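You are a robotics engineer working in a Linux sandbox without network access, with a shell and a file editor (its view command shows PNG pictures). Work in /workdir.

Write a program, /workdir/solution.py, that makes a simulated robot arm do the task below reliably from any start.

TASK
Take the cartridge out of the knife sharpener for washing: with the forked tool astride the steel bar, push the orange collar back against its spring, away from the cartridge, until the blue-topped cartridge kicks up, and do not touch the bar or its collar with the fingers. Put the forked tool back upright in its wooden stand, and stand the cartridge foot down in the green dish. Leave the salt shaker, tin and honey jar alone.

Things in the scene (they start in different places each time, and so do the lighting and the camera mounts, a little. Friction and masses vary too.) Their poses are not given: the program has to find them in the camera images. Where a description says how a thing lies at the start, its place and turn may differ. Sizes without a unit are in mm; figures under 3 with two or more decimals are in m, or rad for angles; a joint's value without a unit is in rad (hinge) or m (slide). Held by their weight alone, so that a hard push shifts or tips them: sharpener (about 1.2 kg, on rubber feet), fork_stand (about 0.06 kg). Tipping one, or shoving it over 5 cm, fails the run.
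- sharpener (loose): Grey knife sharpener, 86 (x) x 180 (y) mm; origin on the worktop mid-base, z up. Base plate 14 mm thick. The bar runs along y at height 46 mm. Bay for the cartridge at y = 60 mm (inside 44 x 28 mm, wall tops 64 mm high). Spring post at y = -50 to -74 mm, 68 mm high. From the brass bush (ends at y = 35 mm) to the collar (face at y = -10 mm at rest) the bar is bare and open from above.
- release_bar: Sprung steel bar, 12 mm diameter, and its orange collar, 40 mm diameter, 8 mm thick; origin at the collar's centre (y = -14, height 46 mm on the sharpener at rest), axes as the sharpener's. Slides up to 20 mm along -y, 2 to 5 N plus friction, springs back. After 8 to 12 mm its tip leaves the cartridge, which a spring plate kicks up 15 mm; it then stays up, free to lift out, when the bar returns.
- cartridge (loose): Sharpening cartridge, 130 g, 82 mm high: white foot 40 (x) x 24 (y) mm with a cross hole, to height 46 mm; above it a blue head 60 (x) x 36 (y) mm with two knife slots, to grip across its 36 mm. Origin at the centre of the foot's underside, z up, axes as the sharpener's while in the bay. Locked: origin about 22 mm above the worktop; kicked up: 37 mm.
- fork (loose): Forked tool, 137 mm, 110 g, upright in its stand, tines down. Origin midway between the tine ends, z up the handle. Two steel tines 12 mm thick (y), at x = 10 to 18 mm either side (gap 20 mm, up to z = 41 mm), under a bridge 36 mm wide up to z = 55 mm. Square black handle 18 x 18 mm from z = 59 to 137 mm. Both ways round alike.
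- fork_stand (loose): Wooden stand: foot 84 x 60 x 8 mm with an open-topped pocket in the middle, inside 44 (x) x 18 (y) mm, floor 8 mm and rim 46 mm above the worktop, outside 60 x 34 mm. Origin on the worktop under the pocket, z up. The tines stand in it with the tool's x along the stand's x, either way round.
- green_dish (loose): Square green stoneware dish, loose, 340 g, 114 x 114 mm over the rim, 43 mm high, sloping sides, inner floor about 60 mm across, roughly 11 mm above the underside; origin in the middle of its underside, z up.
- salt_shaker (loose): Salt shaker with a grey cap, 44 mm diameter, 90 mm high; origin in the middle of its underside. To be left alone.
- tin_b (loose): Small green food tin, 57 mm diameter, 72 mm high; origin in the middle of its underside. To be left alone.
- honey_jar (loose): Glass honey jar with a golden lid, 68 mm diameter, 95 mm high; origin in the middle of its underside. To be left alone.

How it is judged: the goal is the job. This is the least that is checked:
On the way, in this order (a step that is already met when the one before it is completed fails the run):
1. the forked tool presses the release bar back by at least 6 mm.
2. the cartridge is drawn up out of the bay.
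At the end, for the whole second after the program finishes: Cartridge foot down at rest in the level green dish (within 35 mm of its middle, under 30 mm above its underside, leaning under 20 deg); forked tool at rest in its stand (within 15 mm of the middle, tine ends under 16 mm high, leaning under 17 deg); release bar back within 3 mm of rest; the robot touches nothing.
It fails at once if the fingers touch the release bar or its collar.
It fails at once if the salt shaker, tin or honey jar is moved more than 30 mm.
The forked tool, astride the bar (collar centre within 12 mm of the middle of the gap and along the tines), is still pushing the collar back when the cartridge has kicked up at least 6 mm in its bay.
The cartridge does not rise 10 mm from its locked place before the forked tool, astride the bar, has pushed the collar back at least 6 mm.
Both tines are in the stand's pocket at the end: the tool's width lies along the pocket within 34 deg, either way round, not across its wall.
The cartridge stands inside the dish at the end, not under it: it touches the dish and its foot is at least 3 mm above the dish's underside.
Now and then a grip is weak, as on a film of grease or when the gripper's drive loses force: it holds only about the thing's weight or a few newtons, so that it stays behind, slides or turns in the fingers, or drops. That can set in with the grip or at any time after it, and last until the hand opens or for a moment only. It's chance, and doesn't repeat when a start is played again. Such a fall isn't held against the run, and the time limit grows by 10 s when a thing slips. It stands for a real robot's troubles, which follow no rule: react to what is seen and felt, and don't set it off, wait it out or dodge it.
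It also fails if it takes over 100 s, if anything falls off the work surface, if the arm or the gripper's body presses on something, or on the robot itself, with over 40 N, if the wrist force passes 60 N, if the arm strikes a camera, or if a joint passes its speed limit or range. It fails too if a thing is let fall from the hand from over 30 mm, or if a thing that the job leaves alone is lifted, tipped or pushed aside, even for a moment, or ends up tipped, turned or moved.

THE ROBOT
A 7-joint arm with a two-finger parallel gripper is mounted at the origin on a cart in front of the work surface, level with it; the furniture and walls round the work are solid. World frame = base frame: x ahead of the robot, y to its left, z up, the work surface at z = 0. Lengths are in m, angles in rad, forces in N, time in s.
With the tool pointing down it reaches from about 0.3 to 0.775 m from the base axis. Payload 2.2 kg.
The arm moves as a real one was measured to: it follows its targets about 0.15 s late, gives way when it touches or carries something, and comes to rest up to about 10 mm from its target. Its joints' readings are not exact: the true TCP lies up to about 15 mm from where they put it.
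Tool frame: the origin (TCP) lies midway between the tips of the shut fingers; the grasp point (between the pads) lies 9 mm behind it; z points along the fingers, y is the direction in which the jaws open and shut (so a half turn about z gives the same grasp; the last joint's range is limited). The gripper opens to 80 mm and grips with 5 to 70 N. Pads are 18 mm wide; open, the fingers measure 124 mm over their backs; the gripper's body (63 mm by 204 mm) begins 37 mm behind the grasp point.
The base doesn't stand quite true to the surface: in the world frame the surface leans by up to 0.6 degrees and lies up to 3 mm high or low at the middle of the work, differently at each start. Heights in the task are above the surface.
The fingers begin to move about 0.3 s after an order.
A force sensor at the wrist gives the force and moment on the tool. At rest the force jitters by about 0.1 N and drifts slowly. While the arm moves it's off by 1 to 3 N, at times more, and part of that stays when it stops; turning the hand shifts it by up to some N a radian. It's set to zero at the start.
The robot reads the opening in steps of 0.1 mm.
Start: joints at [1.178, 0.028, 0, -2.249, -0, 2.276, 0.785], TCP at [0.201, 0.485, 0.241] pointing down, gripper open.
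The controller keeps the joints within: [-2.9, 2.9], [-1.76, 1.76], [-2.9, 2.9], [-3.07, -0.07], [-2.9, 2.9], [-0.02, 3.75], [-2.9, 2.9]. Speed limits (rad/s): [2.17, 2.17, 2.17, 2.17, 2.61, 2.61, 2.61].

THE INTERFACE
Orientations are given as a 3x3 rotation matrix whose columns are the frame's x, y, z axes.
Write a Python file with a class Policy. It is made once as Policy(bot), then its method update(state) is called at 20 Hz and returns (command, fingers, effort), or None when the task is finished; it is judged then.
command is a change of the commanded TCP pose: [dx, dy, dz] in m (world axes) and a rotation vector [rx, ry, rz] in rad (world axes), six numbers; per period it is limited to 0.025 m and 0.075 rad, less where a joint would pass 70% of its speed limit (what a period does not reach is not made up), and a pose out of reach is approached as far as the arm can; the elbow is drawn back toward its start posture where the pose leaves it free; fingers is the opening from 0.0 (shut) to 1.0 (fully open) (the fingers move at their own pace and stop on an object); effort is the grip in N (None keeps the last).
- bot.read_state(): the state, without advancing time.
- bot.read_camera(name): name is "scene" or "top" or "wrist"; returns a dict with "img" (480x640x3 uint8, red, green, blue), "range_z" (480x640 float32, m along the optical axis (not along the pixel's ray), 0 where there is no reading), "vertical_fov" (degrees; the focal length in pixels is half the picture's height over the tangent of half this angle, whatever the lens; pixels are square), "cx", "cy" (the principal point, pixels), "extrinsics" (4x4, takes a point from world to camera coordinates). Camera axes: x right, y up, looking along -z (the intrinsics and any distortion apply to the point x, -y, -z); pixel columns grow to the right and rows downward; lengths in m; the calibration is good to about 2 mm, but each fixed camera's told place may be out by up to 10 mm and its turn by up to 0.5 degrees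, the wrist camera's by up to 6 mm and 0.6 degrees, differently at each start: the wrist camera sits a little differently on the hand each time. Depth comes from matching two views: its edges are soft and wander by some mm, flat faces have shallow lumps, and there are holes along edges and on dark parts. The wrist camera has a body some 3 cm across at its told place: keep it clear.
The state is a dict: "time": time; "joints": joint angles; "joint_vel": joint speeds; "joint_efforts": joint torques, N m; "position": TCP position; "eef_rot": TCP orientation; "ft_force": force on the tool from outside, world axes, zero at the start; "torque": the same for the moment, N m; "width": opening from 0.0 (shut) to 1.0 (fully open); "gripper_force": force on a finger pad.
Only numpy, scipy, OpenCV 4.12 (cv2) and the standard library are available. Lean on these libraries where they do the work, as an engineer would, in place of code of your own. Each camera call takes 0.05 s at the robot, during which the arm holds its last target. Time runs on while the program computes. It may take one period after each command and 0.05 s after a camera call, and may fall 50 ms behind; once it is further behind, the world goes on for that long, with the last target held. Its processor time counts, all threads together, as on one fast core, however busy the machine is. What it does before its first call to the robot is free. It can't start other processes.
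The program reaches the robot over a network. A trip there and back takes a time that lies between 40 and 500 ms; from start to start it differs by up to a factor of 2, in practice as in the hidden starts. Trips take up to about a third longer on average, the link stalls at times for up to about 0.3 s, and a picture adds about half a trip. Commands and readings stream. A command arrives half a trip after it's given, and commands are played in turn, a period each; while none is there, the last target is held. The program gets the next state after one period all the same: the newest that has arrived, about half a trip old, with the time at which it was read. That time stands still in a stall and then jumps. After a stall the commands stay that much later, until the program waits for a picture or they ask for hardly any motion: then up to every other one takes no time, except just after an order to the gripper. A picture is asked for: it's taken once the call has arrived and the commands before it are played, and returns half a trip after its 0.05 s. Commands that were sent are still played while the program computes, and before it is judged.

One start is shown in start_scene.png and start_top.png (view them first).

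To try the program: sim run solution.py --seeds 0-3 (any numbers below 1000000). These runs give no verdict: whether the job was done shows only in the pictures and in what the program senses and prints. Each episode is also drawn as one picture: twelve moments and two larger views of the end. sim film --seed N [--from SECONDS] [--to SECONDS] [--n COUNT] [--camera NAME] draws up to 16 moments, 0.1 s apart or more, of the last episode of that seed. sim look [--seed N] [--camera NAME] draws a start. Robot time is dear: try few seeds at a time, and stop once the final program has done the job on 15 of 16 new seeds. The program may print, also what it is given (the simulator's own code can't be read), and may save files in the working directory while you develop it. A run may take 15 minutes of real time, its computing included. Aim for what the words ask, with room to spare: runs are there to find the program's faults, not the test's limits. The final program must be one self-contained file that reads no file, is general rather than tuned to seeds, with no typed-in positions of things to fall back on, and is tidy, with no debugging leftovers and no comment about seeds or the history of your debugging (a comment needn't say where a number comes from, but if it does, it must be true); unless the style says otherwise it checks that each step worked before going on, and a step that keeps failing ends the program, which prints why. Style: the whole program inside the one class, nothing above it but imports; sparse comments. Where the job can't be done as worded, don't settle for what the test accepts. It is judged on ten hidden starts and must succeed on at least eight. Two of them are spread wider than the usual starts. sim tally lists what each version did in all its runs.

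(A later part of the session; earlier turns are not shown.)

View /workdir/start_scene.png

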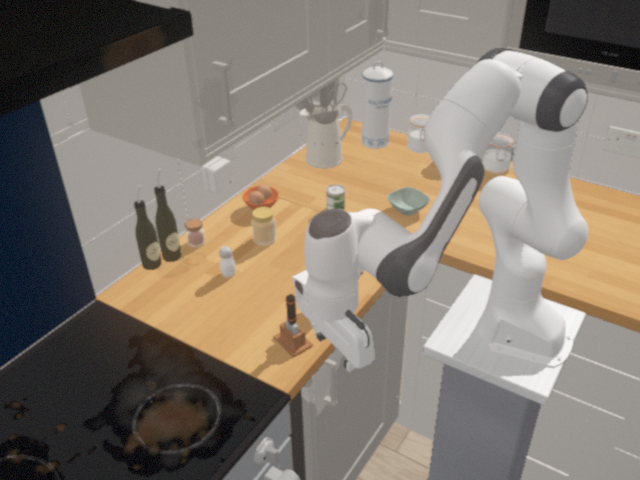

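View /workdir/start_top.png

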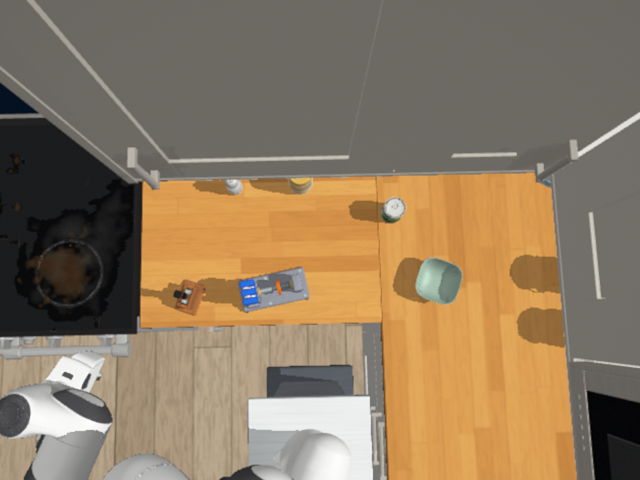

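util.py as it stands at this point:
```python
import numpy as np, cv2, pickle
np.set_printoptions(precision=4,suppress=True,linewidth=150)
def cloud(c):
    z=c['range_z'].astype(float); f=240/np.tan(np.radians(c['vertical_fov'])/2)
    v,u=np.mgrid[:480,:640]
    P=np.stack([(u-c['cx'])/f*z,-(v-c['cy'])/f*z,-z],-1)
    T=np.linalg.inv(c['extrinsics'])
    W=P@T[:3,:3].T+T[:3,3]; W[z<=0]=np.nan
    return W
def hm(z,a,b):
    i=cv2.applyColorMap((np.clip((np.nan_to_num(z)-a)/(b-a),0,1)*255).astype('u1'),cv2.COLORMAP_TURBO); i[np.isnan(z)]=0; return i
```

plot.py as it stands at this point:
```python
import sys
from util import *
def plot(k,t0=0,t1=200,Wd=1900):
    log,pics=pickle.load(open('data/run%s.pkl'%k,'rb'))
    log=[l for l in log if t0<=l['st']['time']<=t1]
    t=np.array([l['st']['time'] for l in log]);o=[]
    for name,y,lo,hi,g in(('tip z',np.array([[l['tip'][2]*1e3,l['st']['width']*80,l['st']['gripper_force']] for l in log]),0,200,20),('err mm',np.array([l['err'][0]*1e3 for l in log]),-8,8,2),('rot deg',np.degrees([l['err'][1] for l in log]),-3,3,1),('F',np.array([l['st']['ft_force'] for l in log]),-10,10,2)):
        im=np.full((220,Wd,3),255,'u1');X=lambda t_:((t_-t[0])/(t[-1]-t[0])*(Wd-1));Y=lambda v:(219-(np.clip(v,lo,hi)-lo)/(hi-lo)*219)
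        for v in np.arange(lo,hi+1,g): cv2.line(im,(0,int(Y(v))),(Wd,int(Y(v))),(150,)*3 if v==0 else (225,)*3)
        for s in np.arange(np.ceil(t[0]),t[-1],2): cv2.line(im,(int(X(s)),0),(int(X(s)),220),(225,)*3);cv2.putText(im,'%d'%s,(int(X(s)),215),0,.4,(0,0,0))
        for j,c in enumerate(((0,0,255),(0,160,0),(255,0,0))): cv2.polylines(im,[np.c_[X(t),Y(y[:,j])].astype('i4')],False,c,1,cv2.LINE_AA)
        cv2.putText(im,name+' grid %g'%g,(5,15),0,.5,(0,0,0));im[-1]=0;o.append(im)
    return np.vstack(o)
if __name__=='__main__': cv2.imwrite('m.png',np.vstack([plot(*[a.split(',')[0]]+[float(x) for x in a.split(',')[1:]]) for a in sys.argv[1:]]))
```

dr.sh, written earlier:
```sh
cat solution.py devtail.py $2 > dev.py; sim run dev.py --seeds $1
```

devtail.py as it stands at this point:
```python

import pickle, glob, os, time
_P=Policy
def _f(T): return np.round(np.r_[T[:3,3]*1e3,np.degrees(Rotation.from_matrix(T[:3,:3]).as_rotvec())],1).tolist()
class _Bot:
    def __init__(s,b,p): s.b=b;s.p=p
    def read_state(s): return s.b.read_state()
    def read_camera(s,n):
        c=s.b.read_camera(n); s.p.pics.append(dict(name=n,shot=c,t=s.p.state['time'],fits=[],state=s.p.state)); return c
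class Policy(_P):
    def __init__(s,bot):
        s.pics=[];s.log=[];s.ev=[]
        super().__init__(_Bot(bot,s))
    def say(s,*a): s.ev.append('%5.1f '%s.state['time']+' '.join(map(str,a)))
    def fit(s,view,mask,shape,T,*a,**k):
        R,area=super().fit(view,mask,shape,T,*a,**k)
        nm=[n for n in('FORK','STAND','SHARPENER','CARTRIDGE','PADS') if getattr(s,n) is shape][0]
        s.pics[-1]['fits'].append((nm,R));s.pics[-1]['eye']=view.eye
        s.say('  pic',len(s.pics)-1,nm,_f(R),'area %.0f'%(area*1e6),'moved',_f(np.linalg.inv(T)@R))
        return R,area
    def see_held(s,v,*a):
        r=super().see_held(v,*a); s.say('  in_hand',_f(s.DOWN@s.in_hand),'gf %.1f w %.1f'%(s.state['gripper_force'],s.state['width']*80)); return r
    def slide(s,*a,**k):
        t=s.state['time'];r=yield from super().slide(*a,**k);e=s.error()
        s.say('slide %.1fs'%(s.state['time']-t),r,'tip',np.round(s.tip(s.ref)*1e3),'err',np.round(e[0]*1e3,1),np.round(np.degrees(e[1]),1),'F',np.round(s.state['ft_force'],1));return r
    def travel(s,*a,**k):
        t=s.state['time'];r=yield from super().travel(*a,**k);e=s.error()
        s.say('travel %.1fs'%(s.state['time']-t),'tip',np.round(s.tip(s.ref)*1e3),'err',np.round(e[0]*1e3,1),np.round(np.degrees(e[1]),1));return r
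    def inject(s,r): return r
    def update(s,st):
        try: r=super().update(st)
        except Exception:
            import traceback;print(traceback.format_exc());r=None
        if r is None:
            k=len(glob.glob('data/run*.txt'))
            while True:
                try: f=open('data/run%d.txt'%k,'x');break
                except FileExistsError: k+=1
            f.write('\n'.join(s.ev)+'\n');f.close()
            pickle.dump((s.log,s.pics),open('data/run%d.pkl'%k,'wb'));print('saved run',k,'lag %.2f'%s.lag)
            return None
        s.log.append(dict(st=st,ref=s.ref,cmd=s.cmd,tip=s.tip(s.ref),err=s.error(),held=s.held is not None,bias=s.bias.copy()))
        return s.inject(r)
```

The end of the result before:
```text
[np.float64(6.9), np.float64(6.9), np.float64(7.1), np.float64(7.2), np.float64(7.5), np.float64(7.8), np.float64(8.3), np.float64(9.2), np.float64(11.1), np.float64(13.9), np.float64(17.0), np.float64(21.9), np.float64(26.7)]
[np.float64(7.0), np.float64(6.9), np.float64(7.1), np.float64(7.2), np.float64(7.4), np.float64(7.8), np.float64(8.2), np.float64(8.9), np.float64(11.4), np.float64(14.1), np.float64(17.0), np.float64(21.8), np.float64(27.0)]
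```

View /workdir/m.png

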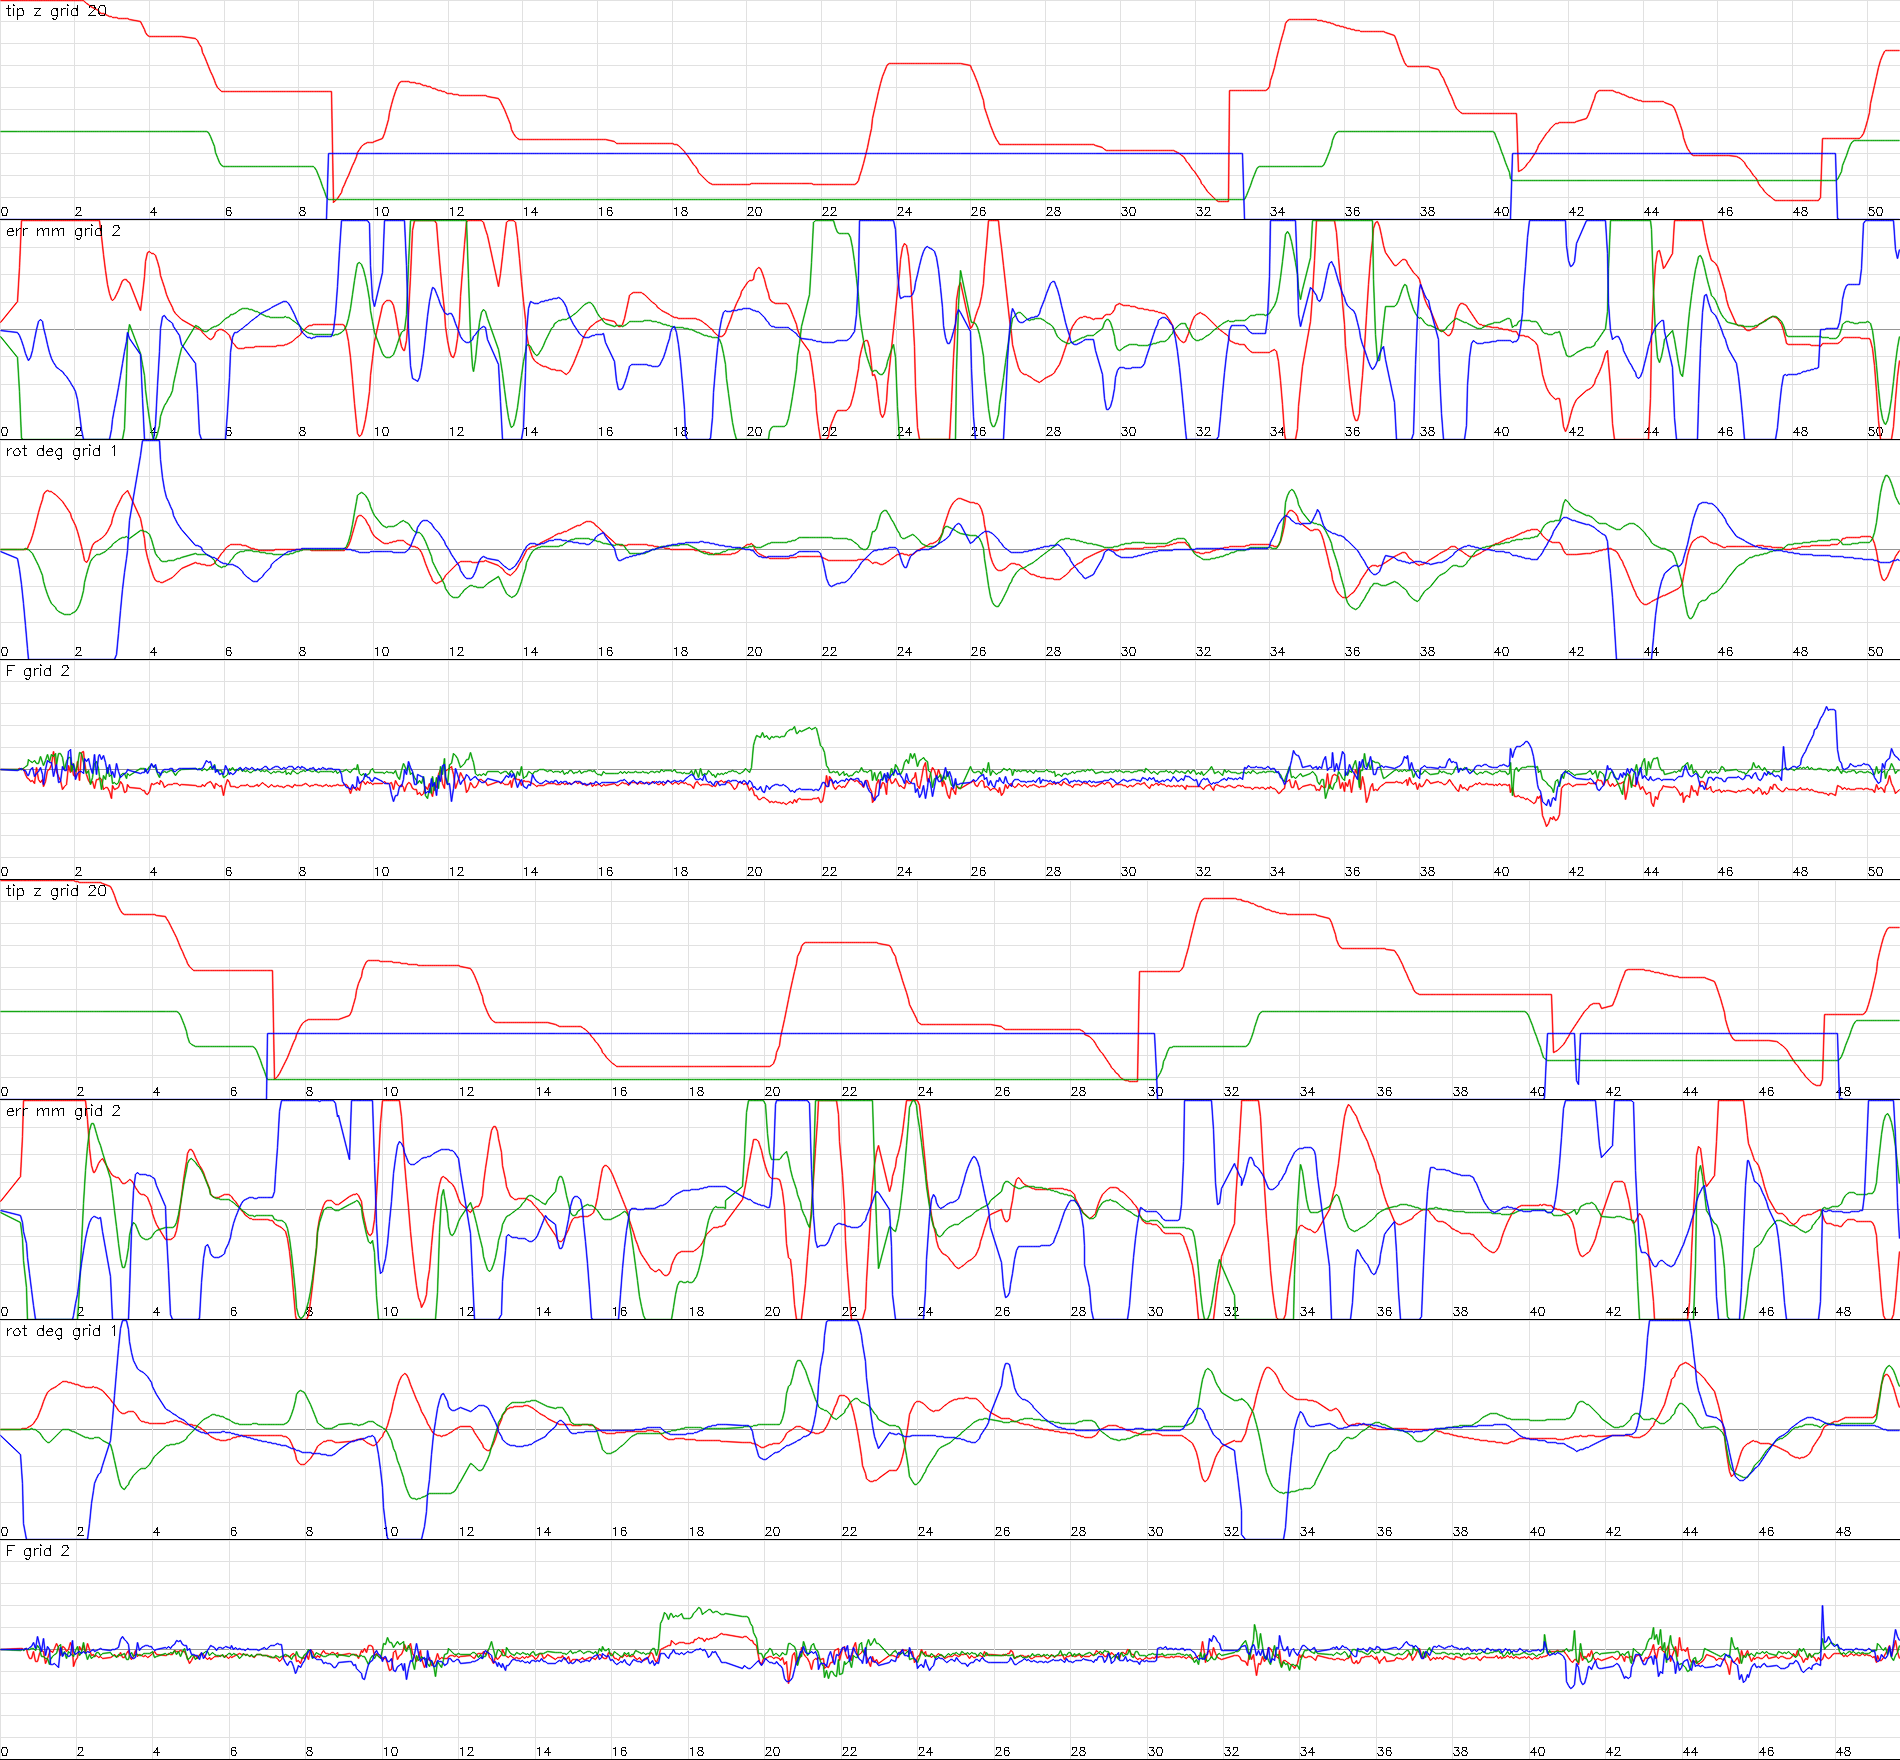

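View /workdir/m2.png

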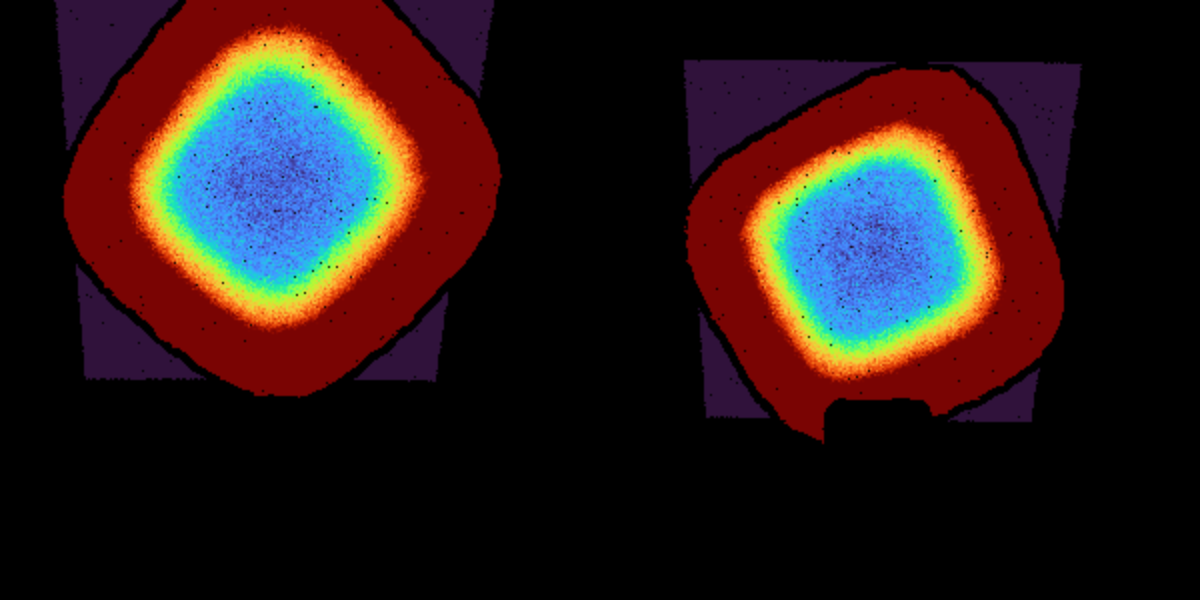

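```bash
cd /workdir; cat > a4.py <<'E'
from util import *
from scipy.spatial.transform import Rotation as Rot
DH=[(0,.333,0),(0,0,-1),(0,.316,1),(.0825,0,1),(-.0825,.384,-1),(0,0,1),(.088,0,1)]
def fk(q):
    T=np.eye(4);F=[]
    for (a,d,s),t in zip(DH,q):
        ca,sa=1-abs(s),s;c,n=np.cos(t),np.sin(t)
        T=T@np.array([[c,-n,0,a],[n*ca,c*ca,-sa,-d*sa],[n*sa,c*sa,ca,d*ca],[0,0,0,1]]);F.append(T)
    return T,np.array(F)
if __name__=='__main__':
 import sys
 for k in sys.argv[1:]:
    log,pics=pickle.load(open('data/run%s.pkl'%k,'rb'))
    for l in log[::500]:
        st=l['st'];H=np.eye(4);H[:3,:3]=st['eef_rot'];H[:3,3]=st['position'];X=np.linalg.inv(fk(st['joints'])[0])@H;print(X[:3,3],Rot.from_matrix(X[:3,:3]).as_rotvec(),st['joints'])
    for lag in (4,5,6,7):
        A=[];b=[]
        for i in range(10,len(log)):
            st=log[i]['st'];v=(log[min(i+1,len(log)-1)]['st']['joints']-log[i-1]['st']['joints'])/.1
            if np.abs(v).max()>.25 or np.abs(v).max()<.03 or st['time']-log[i-8]['st']['time']>.47: continue
            T,F=fk(st['joints']);J=np.vstack([np.cross(F[:,:3,2],st['position']-F[:,:3,3]).T,F[:,:3,2].T])
            C=log[i-lag]['cmd'];e=np.r_[C[:3,3]-st['position'],Rot.from_matrix(C[:3,:3]@st['eef_rot'].T).as_rotvec()]
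            W=np.array([1,1,1,.2,.2,.2]);A.append(W[:,None]*np.hstack([J*np.tanh(v/.01),J*v]));b.append(W*e)
        A=np.vstack(A);b=np.hstack(b);c=np.linalg.lstsq(A,b,rcond=None)[0]
        print(lag,c,b.reshape(-1,6).std(0)*1e3,(b-A@c).reshape(-1,6).std(0)*1e3)
E
python3 a4.py 0 1; cp solution.py v1.py; bash dr.sh 3-8 | grep -v drawn
```

```text
[-0.     -0.      0.2192] [ 0.     -0.     -0.7854] [ 1.1779  0.0275  0.0001 -2.2502  0.      2.2762  0.7854]
[-0.     -0.      0.2192] [ 0.      0.     -0.7854] [-0.3877  0.2652 -0.2133 -2.1339  0.0493  2.3793 -0.0529]
4 [0.0044 0.0072 0.0025 0.0044 0.0147 0.0218 0.0184 0.0381 0.0828 0.0582 0.0901 0.07   0.1288 0.047 ] [4.4665 3.3636 5.5963 2.3789 2.6723 2.1646] [2.6427 1.7395 2.6134 1.6901 1.712  1.4202]
5 [ 0.0039  0.0066  0.0021  0.0041  0.014   0.0217  0.0182 -0.0093  0.0446  0.0092  0.0497  0.0429  0.0845  0.0023] [4.2309 2.6027 3.9239 2.3399 2.6157 2.0999] [2.5348 1.5455 2.4548 1.6768 1.7081 1.4414]
6 [ 0.0035  0.0063  0.0017  0.004   0.0137  0.0216  0.0179 -0.0559  0.0015 -0.0346  0.0091  0.0093  0.0386 -0.0396] [4.1181 2.507  2.6821 2.3032 2.5506 2.0849] [2.4942 1.5455 2.5061 1.6736 1.7374 1.4994]
7 [ 0.0031  0.006   0.0011  0.004   0.0138  0.0213  0.0179 -0.1009 -0.0434 -0.0725 -0.0286 -0.0327 -0.0065 -0.0866] [4.1151 3.0918 2.6554 2.2686 2.4769 2.0782] [2.5159 1.7957 2.611  1.6848 1.7975 1.5497]
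[-0.     -0.      0.2192] [ 0.     -0.     -0.7854] [ 1.1779  0.0275  0.0001 -2.2502 -0.      2.2762  0.7854]
[-0.      0.      0.2192] [ 0.     -0.     -0.7854] [ 0.5771  0.2361  0.1041 -2.2012 -0.0627  2.4721  1.4547]
4 [0.0029 0.0048 0.0001 0.0038 0.0163 0.0196 0.0183 0.0826 0.1176 0.1177 0.1369 0.0832 0.1656 0.0805] [4.0131 4.8883 5.9196 2.6545 2.52   2.4521] [2.6907 2.4276 2.8543 1.4726 1.7283 1.2516]
5 [ 0.0021  0.0041 -0.0003  0.0039  0.0159  0.0197  0.0182  0.033   0.0798  0.0609  0.0882  0.0474  0.1192  0.0338] [3.8416 3.5385 4.2347 2.5934 2.4538 2.261 ] [2.5102 1.9544 2.5327 1.4428 1.6877 1.2826]
6 [ 0.0021  0.0037 -0.0001  0.0041  0.0158  0.0198  0.0183 -0.0221  0.0369  0.0041  0.0379  0.0083  0.0709 -0.0151] [3.7471 2.9288 2.8111 2.5357 2.3869 2.1358] [2.4052 1.7915 2.4628 1.4474 1.6898 1.3552]
7 [ 0.0025  0.0033  0.0003  0.0044  0.0159  0.02    0.0185 -0.0809 -0.0088 -0.0494 -0.0124 -0.0341  0.0217 -0.0666] [3.7319 3.2955 2.2948 2.4779 2.3192 2.0707] [2.3754 1.8804 2.5229 1.4785 1.7344 1.4287]
seed 3: ran (56.23 s, 0.98 s of it while the program computed)
  peaks (forces smoothed over 0.04 s; joint_speed as a share of its limit): {'wrist_N': 5.49, 'joint_speed': 0.28}
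  printed:
    Done at 54.4 s
    saved run 3 lag 0.27
seed 4: ran (64.99 s, 1.27 s of it while the program computed)
  peaks (forces smoothed over 0.04 s; joint_speed as a share of its limit): {'wrist_N': 5.02, 'joint_speed': 0.45}
  printed:
    10.4 s: the thing has slipped out of the fingers
    Done at 63.2 s
    saved run 5 lag 0.28
seed 5: ran (50.07 s, 1.51 s of it while the program computed)
  peaks (forces smoothed over 0.04 s; joint_speed as a share of its limit): {'wrist_N': 5.22, 'joint_speed': 0.34}
  printed:
    Done at 48.3 s
    saved run 2 lag 0.25
seed 6: ran (55.12 s, 1.09 s of it while the program computed)
  peaks (forces smoothed over 0.04 s; joint_speed as a share of its limit): {'wrist_N': 5.0, 'joint_speed': 0.35}
  printed:
    Done at 53.6 s
    saved run 4 lag 0.25
seed 7: ran (67.98 s, 0.62 s of it while the program computed)
  peaks (forces smoothed over 0.04 s; joint_speed as a share of its limit): {'wrist_N': 5.22, 'joint_speed': 0.48}
  printed:
    31.9 s: the fork did not go down into its pocket
    60.6 s: the cartridge is not standing in the dish
    63.8 s: the cartridge is not in its bay
    64.9 s: the cartridge is not in its bay
    66.0 s: the cartridge is not in its bay
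    Giving up: move_cartridge failed 4 times, last because the cartridge is not in its bay
    saved run 7 lag 0.26
seed 8: ran (57.08 s, 0.72 s of it while the program computed)
  peaks (forces smoothed over 0.04 s; joint_speed as a share of its limit): {'wrist_N': 7.73, 'joint_speed': 0.34}
  printed:
    29.5 s: the fork did not go down into its pocket
    Done at 55.5 s
    saved run 6 lag 0.26
6 run
```

```bash
cd /workdir; sed -n '/^ 2[0-9]\./,$p' data/run7.txt; echo; sed -n '/^ 2[0-9]\./,/^ 4/p' data/run6.txt; echo; sed -n '1,16p' data/run5.txt; for i in 2 3 4 5 6; do head -1 data/run$i.txt; tail -4 data/run$i.txt; done; python3 - <<'E'
from util import *
for k in range(8):
    log,pics=pickle.load(open('data/run%d.pkl'%k,'rb'))
    print(k,[(round(l['st']['time'],2),round(l['st']['gripper_force'],1),round(l['st']['width']*80,1)) for l in log if l['held'] and l['st']['gripper_force']<55][:14])
E
python3 plot.py 7 6,20,40
```

View /workdir/m.png

```text
 22.2 slide 2.4s True tip [419.  86.  33.] err [-0.9 -0.1 -0.2] [-0.3  0.2  0. ] F [ 0.8  2.9 -1.4]
 23.8 slide 1.6s True tip [423. 112.  33.] err [ 1.6  2.4 -3.5] [-0.5  0.8 -0.4] F [-0.4 -1.2 -1.1]
 24.9 slide 1.1s True tip [423. 112. 148.] err [ 1.7 -2.6  6.8] [-0.4  0.2 -0. ] F [-0.2 -0.9 -0.6]
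 26.6 travel 1.7s tip [571. 337. 148.] err [ 2.2 -3.   3.3] [-1.3  0.2 -0.5]
 26.6   pic 8 FORK [568.7, 339.0, 145.5, 1.6, -1.4, -7.0] area 909 moved [-0.3, -0.3, -0.1, -0.1, 0.1, -0.0]
 26.6   in_hand [-1.2, -0.2, -101.6, -0.3, 0.1, 2.0] gf 60.0 w 17.5
 26.6   pic 8 STAND [578.9, 339.2, 13.7, 0.5, -1.7, -7.4] area 2876 moved [4.2, 1.9, 0.0, 0.0, 0.0, -0.0]
 28.0 slide 1.4s True tip [577. 339.  74.] err [-0.6  0.   0.3] [ 0.4 -0.6  0. ] F [-0.1 -1.2 -1.1]
 28.0   pic 9 FORK [579.0, 339.5, 74.4, 0.2, -1.3, -8.3] area 899 moved [0.2, 0.3, 0.0, 0.1, -0.1, -0.9]
 28.0   in_hand [-1.0, 0.1, -101.6, -0.2, 0.0, 1.1] gf 60.0 w 17.5
 28.0   pic 9 STAND [577.5, 340.3, 13.3, 0.5, -1.6, -7.1] area 2402 moved [-1.5, 0.9, 0.0, 0.0, 0.0, 0.2]
 30.9 slide 2.9s True tip [576. 340.  68.] err [ 0.1  1.2 -0.6] [ 0.4  0.2 -0.2] F [-0.1 -1.2 -1.1]
 31.9 slide 1.0s False tip [576. 340.  52.] err [3.9 2.  1.5] [-0.1  0.1 -0. ] F [-0.1 -0.7 -0.4]
 32.8 slide 0.9s True tip [576. 340. 148.] err [-1.7 -0.5  3. ] [-0.4  1.   0.1] F [-0.  -1.5 -0.7]
 32.8   pic 10 FORK [574.6, 338.6, 151.3, 0.6, -2.1, -6.4] area 855 moved [-0.4, -0.3, 0.0, -0.1, 0.2, 0.8]
 32.8   in_hand [-1.4, -0.2, -101.5, -0.3, 0.2, 1.9] gf 60.0 w 17.5
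 32.8   pic 10 STAND [583.6, 341.4, 13.8, 0.4, -1.6, -8.2] area 2817 moved [5.9, 1.9, -0.0, 0.0, 0.0, -1.0]
 36.5 slide 3.6s True tip [582. 341.  74.] err [-0.9 -0.2  2.4] [ 0.  -0.1  0. ] F [-0.4 -1.2 -0.9]
 36.5   pic 11 FORK [583.1, 341.3, 71.3, 0.4, -1.7, -8.1] area 864 moved [0.4, 0.1, -0.1, 0.0, -0.2, 0.1]
 36.5   in_hand [-1.0, -0.1, -101.6, -0.3, 0.0, 2.0] gf 60.0 w 17.5
 36.5   pic 11 STAND [582.1, 342.7, 13.5, 0.5, -1.6, -8.2] area 2419 moved [-1.7, 1.1, 0.0, 0.0, 0.0, 0.0]
 38.2 slide 1.7s True tip [581. 342.  68.] err [ 0.6  0.4 -0.1] [ 0.1 -0.1  0.1] F [-0.2 -1.  -0.9]
 39.7 slide 1.6s True tip [582. 343.  21.] err [ 0.7 -0.2 -1. ] [-0.1  0.1  0.1] F [-0.4 -1.3 -0.8]
 41.8 slide 1.0s True tip [577. 341. 188.] err [-4.4 -2.7  0. ] [-0.7  0.9  0.7] F [ 0.1 -1.6 -0.1]
 41.8   pic 12 STAND [582.2, 342.7, 13.6, 0.5, -1.6, -8.1] area 2246 moved [-5.3, 0.7, -0.0, 0.0, 0.0, 0.0]
 41.8   pic 12 FORK [582.9, 341.9, 21.1, 0.3, -1.6, -8.1] area 653 moved [1.0, -0.7, -0.5, -0.2, -0.1, -0.0]
 43.7 travel 2.0s tip [427. 163. 174.] err [ 0.2 -1.1  2.9] [ 0.7 -1.3  0.7]
 43.7   pic 13 SHARPENER [424.1, 104.8, 8.3, 0.5, -1.3, -9.1] area 7322 moved [1.7, 1.1, 0.0, -0.0, 0.0, -0.4]
 43.7   pic 13 CARTRIDGE [432.5, 165.3, 45.9, 0.6, -1.4, -9.0] area 1372 moved [-0.4, 1.4, 0.0, 0.2, -0.0, 0.1]
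 45.8 travel 2.0s tip [430. 164. 141.] err [ 0.6  0.2 -1.9] [ 0.2  0.1 -0. ]
 45.8   pic 14 SHARPENER [423.6, 105.3, 8.1, 0.5, -1.3, -9.0] area 7543 moved [-0.6, 0.5, 0.0, 0.0, -0.0, 0.1]
 45.8   pic 14 CARTRIDGE [432.0, 166.1, 45.7, 0.8, -1.4, -9.0] area 1409 moved [-0.4, 1.7, -0.0, 0.3, -0.1, 0.1]
 49.2 slide 3.4s True tip [431. 165.  99.] err [-1.9 -0.9 -0.2] [-0.2  0.2 -0.1] F [-0.2 -1.3 -0.1]
 51.5 slide 1.2s True tip [430. 166.  91.] err [-0.2 -2.   2.4] [-0.6  0.4 -0.1] F [-0.4 -1.3 -0.9]
 51.5   pic 15 CARTRIDGE [428.0, 167.2, 89.6, 0.9, -1.3, -8.7] area 1451 moved [-1.0, -0.6, -0.2, -0.3, 0.2, 0.2]
 51.5   in_hand [-2.2, -0.6, -53.2, -0.5, 0.3, 0.2] gf 59.9 w 35.4
 52.3 slide 0.8s True tip [429. 165. 124.] err [-0.1 -2.3  5.8] [-0.7  0.3 -0.2] F [-0.1 -1.1 -0.8]
 54.5 travel 2.2s tip [ 378. -376.  110.] err [2.  0.8 1.5] [1.4 0.  0.5]
 54.5   pic 16 CARTRIDGE [378.1, -375.4, 108.3, -0.8, -0.8, -0.2] area 1449 moved [-0.0, 0.2, 0.0, 0.0, 0.0, 0.0]
 54.5   in_hand [-2.2, -0.5, -53.2, -0.5, 0.3, 0.2] gf 59.9 w 35.4
 56.2 travel 1.7s tip [ 411. -381.   55.] err [-0.  -1.7  0.8] [-0.5 -0.3 -0.4]
 56.2   pic 17 CARTRIDGE [411.7, -379.3, 54.5, -0.3, -0.2, 0.2] area 1454 moved [0.0, -0.0, -0.0, -0.1, -0.0, 0.0]
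 56.2   in_hand [-2.2, -0.5, -53.2, -0.6, 0.3, 0.2] gf 59.9 w 35.4
 58.5 slide 2.3s False tip [ 411. -381.   19.] err [-0.1  0.3  0.1] [0.2 0.2 0. ] F [ 0.1 -1.2  4.5]
 60.6 slide 1.0s True tip [ 413. -380.  152.] err [-1.7  1.2  5.6] [ 0.4  0.8 -0. ] F [-0.5 -1.  -0.4]
 60.6   pic 18 CARTRIDGE [407.8, -385.8, 12.4, -16.7, 5.1, -4.1] area 160 moved [-3.3, -4.6, -3.7, -15.8, 5.4, -4.0]
 61.6 slide 1.0s True tip [ 413. -380.  189.] err [-1.1  0.4  7.1] [ 0.3  0.7 -0. ] F [ 0.1 -0.8  0.5]
 63.8 travel 2.2s tip [429. 163. 174.] err [1.7 0.3 1.5] [ 0.1 -1.4 -0.6]
 63.8   pic 19 SHARPENER [424.2, 103.7, 8.2, 0.3, -1.4, -9.1] area 7847 moved [0.9, -1.6, -0.0, -0.0, 0.0, -0.0]
 63.8   pic 19 CARTRIDGE [432.7, 162.8, 45.6, 0.3, -1.4, -9.1] area 0 moved [0.0, 0.0, 0.0, -0.0, -0.0, -0.0]
 64.4 slide 0.6s True tip [429. 163. 189.] err [-0.9  0.1 13.5] [-0.1 -0.9 -0.4] F [-0.3 -1.2 -1.3]
 64.9 travel 0.5s tip [430. 162. 174.] err [ 2.2  0.7 -3.6] [-0.2 -0.5 -0.1]
 64.9   pic 20 SHARPENER [424.2, 104.0, 8.4, 0.3, -1.4, -9.1] area 7977 moved [-0.1, 0.3, -0.0, -0.0, 0.0, -0.0]
 64.9   pic 20 CARTRIDGE [432.8, 163.1, 45.8, 0.3, -1.4, -9.1] area 0 moved [0.0, 0.0, 0.0, -0.0, -0.0, -0.0]
 65.5 slide 0.6s True tip [430. 162. 189.] err [-0.8 -0.8 11.4] [-0.4 -0.2 -0. ] F [-0.  -1.1 -0.6]
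 66.0 travel 0.5s tip [430. 163. 174.] err [ 0.1 -0.  -3.8] [-0.2 -0.1 -0. ]
 66.0   pic 21 SHARPENER [424.3, 104.1, 8.4, 0.3, -1.4, -9.0] area 7900 moved [0.0, 0.1, 0.0, -0.0, -0.0, 0.1]
 66.0   pic 21 CARTRIDGE [432.7, 163.2, 45.8, 0.3, -1.4, -9.0] area 0 moved [-0.0, 0.0, 0.0, 0.0, -0.0, -0.0]
 66.6 slide 0.6s True tip [430. 163. 189.] err [-2.  -1.  11.4] [-0.3  0.  -0. ] F [-0.6 -1.5 -0.8]

 20.2 slide 2.9s True tip [547. -33.  32.] err [-1.4  0.7  0.1] [-0.   0.4 -0. ] F [-1.   5.8 -0.8]
 21.7 slide 1.5s True tip [541.  -8.  31.] err [-2.2  4.9  2.2] [-0.2 -0.4 -0.7] F [-0.9  1.9 -0.7]
 22.7 slide 1.1s True tip [541.  -8. 142.] err [2.6 1.  7.1] [0.3 0.5 0.2] F [-1.1  1.2 -0.3]
 24.1 travel 1.4s tip [ 483. -231.  142.] err [4.  2.1 2.9] [ 0.7 -0.5 -0. ]
 24.1   pic 8 FORK [478.9, -233.9, 138.9, -2.2, -0.0, -10.6] area 869 moved [-0.3, -0.1, 0.2, -0.1, 0.2, -0.1]
 24.1   in_hand [-1.3, 0.4, -99.7, 0.0, 0.2, 1.5] gf 59.8 w 17.5
 24.1   pic 8 STAND [491.6, -238.8, 7.1, -1.5, -0.6, -10.0] area 2973 moved [7.7, -2.8, -0.0, -0.0, -0.0, 0.5]
 25.6 slide 1.4s True tip [ 491. -237.   67.] err [-0.8  0.3  0.4] [-0.  -0.4  0.2] F [-0.8  2.3 -0.9]
 25.6   pic 9 FORK [492.7, -237.2, 66.7, -1.2, -0.4, -11.4] area 856 moved [0.1, 0.4, -0.2, 0.3, -0.0, -1.3]
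 25.6   in_hand [-1.2, 0.8, -99.9, 0.4, 0.2, 0.2] gf 59.8 w 17.5
 25.6   pic 9 STAND [491.7, -236.6, 6.7, -1.4, -0.6, -10.4] area 2504 moved [-0.3, 2.2, -0.0, 0.0, 0.0, -0.4]
 28.5 slide 2.9s True tip [ 491. -235.   62.] err [-0.5  0.5  1.5] [-0.1 -0.  -0.5] F [-0.7  2.3 -0.9]
 29.5 slide 1.0s False tip [ 491. -236.   46.] err [ 2.9 -1.4  0.8] [ 0.1  0.3 -0.5] F [-1.   2.1 -0.2]
 30.5 slide 1.0s True tip [ 491. -236.  142.] err [-1.8 -0.4  3.6] [ 0.1  1.1 -0. ] F [-1.1  2.1 -0.5]
 30.5   pic 10 FORK [488.9, -234.1, 144.5, -1.7, -1.3, -8.9] area 845 moved [0.0, -0.4, -0.1, -0.4, -0.0, 1.5]
 30.5   in_hand [-1.2, 0.4, -100.0, 0.0, 0.1, 1.7] gf 59.8 w 17.5
 30.5   pic 10 STAND [498.5, -240.7, 7.1, -1.6, -0.6, -10.4] area 2859 moved [7.4, -2.8, -0.0, 0.0, -0.0, 0.0]
 32.8 slide 2.3s True tip [ 498. -239.   67.] err [-0.3  0.3  1.1] [-0.  -0.4  0.5] F [-0.5  2.1 -1. ]
 32.8   pic 11 FORK [498.2, -238.8, 65.7, -1.3, -0.2, -12.3] area 859 moved [-0.1, 0.4, 0.3, 0.3, 0.1, -1.5]
 32.8   in_hand [-1.3, 0.8, -99.7, 0.3, 0.2, 0.2] gf 59.8 w 17.5
 32.8   pic 11 STAND [498.5, -238.1, 6.8, -1.5, -0.6, -10.7] area 2537 moved [-0.5, 2.6, 0.0, 0.0, -0.0, -0.3]
 34.9 slide 2.1s True tip [ 498. -237.   62.] err [-0.4  0.4  0.9] [ 0.1  0.1 -0. ] F [-0.6  2.3 -1.1]
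 37.1 slide 2.1s True tip [ 498. -238.   15.] err [ 0.   0.2 -2.3] [ 0.1  0.  -0.1] F [-0.5  2.2 -0.8]
 39.1 slide 0.9s True tip [ 497. -233.  182.] err [-3.9  2.8  0.9] [ 0.8  1.  -0.2] F [-0.7  2.6  0.7]
 39.1   pic 12 STAND [498.5, -238.5, 6.9, -1.5, -0.7, -10.5] area 2317 moved [-4.6, 1.5, 0.0, -0.0, 0.0, 0.2]
 39.1   pic 12 FORK [498.4, -240.0, 14.8, -1.8, -0.8, -10.5] area 686 moved [0.3, -1.7, -0.2, -0.3, -0.1, -0.0]
 40.9 travel 1.8s tip [527.  46. 170.] err [-0.2 -2.3  2.1] [-0.9 -0.9 -0. ]

  0.0   pic 0 PADS [1.2, 0.7, 4.8, 0.0, 0.0, 0.0] area 467 moved [1.2, 0.7, 4.8, 0.0, 0.0, 0.0]
  2.8 travel 2.8s tip [451. 313. 185.] err [ 4.   3.9 -0.7] [ 1.  -0.4 -1.2]
  2.8   pic 2 STAND [468.9, 307.1, 10.0, 0.0, -1.0, 20.2] area 2127 moved [-3.1, -0.0, -0.0, 0.0, 0.0, -3.8]
  2.8   pic 2 FORK [469.6, 307.5, 17.7, 0.1, -1.3, 20.2] area 619 moved [1.0, 0.1, -0.3, 0.1, -0.3, 0.0]
  4.7 travel 1.8s tip [466. 307. 170.] err [ 2.  -1.2 -0.9] [-0.2 -0.6  0.7]
  4.7   pic 3 STAND [468.9, 306.5, 9.8, -0.1, -1.0, 20.1] area 2289 moved [-4.8, 0.2, -0.0, 0.0, 0.0, -6.1]
  4.7   pic 3 FORK [468.8, 306.6, 17.6, -0.0, -1.1, 20.1] area 626 moved [0.1, 0.1, -0.2, 0.0, -0.1, 0.0]
  8.4 slide 3.8s True tip [467. 306. 119.] err [-0.5 -0.4 -0. ] [-0.   0.1 -0.1] F [-0.2  1.2 -0.1]
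 10.8 slide 0.4s True tip [466. 306. 185.] err [2.6 1.5 8.1] [-0.6  0.5 -0.1] F [-0.2  1.1 -0.7]
 11.4 travel 0.6s tip [466. 306. 200.] err [2.5 1.2 1. ] [-0.6  0.5 -0.1]
 11.4   pic 4 STAND [472.6, 307.4, 10.0, -0.1, -1.0, 20.3] area 2187 moved [-0.1, -2.9, -0.0, 0.0, 0.0, 0.1]
 11.4   pic 4 FORK [469.8, 308.9, 17.7, -0.4, -1.1, 20.3] area 602 moved [-2.0, 2.4, -0.2, -0.3, -0.0, 0.0]
 13.3 travel 1.9s tip [467. 310. 170.] err [-0.   0.1 -0.6] [ 0.1 -0.2  0. ]
 13.3   pic 5 STAND [472.4, 308.0, 9.9, -0.1, -1.0, 20.5] area 2319 moved [-2.0, -1.2, 0.0, -0.0, -0.0, 0.3]
 13.3   pic 5 FORK [469.4, 309.2, 17.6, 0.2, -1.1, 20.5] area 615 moved [-2.3, 2.1, -0.2, 0.3, -0.2, 0.0]
 16.9 slide 3.6s True tip [468. 308. 119.] err [-0.4 -0.2 -0.3] [ 0.   0.3 -0.1] F [-0.2  1.   0. ]
  0.0   pic 0 PADS [4.2, 2.0, 3.0, 0.0, 0.0, 0.0] area 458 moved [4.2, 2.0, 3.0, 0.0, 0.0, 0.0]
 43.8   in_hand [-0.9, 0.4, -54.2, 0.3, -0.1, 0.1] gf 60.0 w 35.4
 46.2 slide 2.4s False tip [ 476. -314.   16.] err [-0.5 -0.2  0. ] [-0.1  0.2  0.1] F [0.4 0.4 4.3]
 48.3 slide 1.0s True tip [ 476. -314.  151.] err [-1.4  0.5  6. ] [ 0.2  0.8 -0. ] F [ 0.6 -0.5  0.3]
 48.3   pic 16 CARTRIDGE [476.0, -316.7, 17.1, 2.1, -3.0, 0.8] area 1411 moved [0.4, -2.4, 2.2, 2.9, -2.3, 0.8]
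  0.0   pic 0 PADS [0.9, 1.0, -2.2, 0.0, 0.0, 0.0] area 494 moved [0.9, 1.0, -2.2, 0.0, 0.0, 0.0]
 48.6   in_hand [-0.4, 0.4, -52.4, 0.3, 0.2, 0.2] gf 39.9 w 35.5
 51.7 slide 3.1s False tip [500. 287.  17.] err [-0.7  0.4  0. ] [0.1 0.3 0. ] F [ 0.3 -1.4  3.8]
 54.4 slide 1.6s True tip [498. 286. 149.] err [-1.3 -0.2  5.3] [-0.2  0.7  0.2] F [ 0.7 -0.3  0.2]
 54.4   pic 16 CARTRIDGE [502.2, 285.5, 17.0, 0.7, -2.2, 0.2] area 1384 moved [2.3, -1.2, 0.2, 0.1, -0.3, 0.2]
  0.0   pic 0 PADS [0.7, 2.6, -4.1, 0.0, 0.0, 0.0] area 445 moved [0.7, 2.6, -4.1, 0.0, 0.0, 0.0]
 49.9   in_hand [-0.0, 1.6, -53.1, 1.3, 0.2, -0.1] gf 59.8 w 35.5
 51.5 slide 1.6s False tip [427. 279.  23.] err [-0.7 -0.3 -0.1] [-0.   0.1 -0.6] F [ 0.6 -1.1  1.5]
 53.6 slide 1.0s True tip [426. 278. 156.] err [-1.3  0.8 -1.3] [ 0.2  1.4 -0.2] F [ 0.6 -1.   1. ]
 53.6   pic 16 CARTRIDGE [429.2, 278.6, 23.5, -4.3, -3.6, -0.1] area 1368 moved [2.3, -0.0, 2.2, -4.8, -2.7, -0.0]
  0.0   pic 0 PADS [1.2, 0.7, 4.8, 0.0, 0.0, 0.0] area 467 moved [1.2, 0.7, 4.8, 0.0, 0.0, 0.0]
 58.1   in_hand [0.2, 0.6, -53.6, 0.3, -0.2, 0.3] gf 60.0 w 35.5
 61.0 slide 2.9s False tip [ 440. -333.   22.] err [-0.5  0.2  0. ] [0.1 0.1 0. ] F [0.1 1.6 4. ]
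 63.2 slide 1.1s True tip [ 440. -332.  156.] err [-2.6  1.4  6.9] [ 0.3  0.9 -0.1] F [0.4 1.4 0. ]
 63.2   pic 18 CARTRIDGE [440.3, -335.9, 22.2, -0.6, 2.3, 0.3] area 1344 moved [0.1, -2.6, 0.5, 0.5, 2.3, 0.3]
  0.0   pic 0 PADS [-0.9, -1.8, -1.5, 0.0, 0.0, 0.0] area 475 moved [-0.9, -1.8, -1.5, 0.0, 0.0, 0.0]
 50.3   in_hand [-1.0, 2.1, -54.1, 1.9, 0.1, 0.0] gf 59.5 w 35.5
 53.3 slide 3.0s False tip [460. 302.  18.] err [-0.5  0.7  0. ] [ 0.2  0.4 -0. ] F [-0.9  1.3  4.6]
 55.5 slide 1.1s True tip [460. 302. 152.] err [-2.1 -0.6  7. ] [-0.1  1.1  0.7] F [-0.2  2.1 -0.2]
 55.5   pic 18 CARTRIDGE [461.9, 299.6, 18.7, 0.3, -1.1, 0.4] area 1362 moved [1.7, -2.7, 0.6, 0.5, 0.2, 0.4]
0 []
1 [(41.23, 16.6, 35.6), (41.28, 13.6, 35.6)]
2 []
3 [(47.61, 41.9, 35.5), (47.66, 40.1, 35.5), (47.71, 39.9, 35.5), (47.76, 39.9, 35.5), (47.81, 39.9, 35.5), (47.86, 39.9, 35.5), (47.91, 39.9, 35.5), (47.96, 39.9, 35.5), (48.01, 39.9, 35.5), (48.06, 39.9, 35.5), (48.11, 39.9, 35.5), (48.16, 39.9, 35.5), (48.21, 39.9, 35.5), (48.26, 39.9, 35.5)]
4 []
5 [(10.2, 33.7, 17.7), (10.25, 11.2, 17.8), (10.3, 9.7, 17.8), (10.35, 9.5, 17.8), (10.4, 9.5, 17.8)]
6 []
7 []
```

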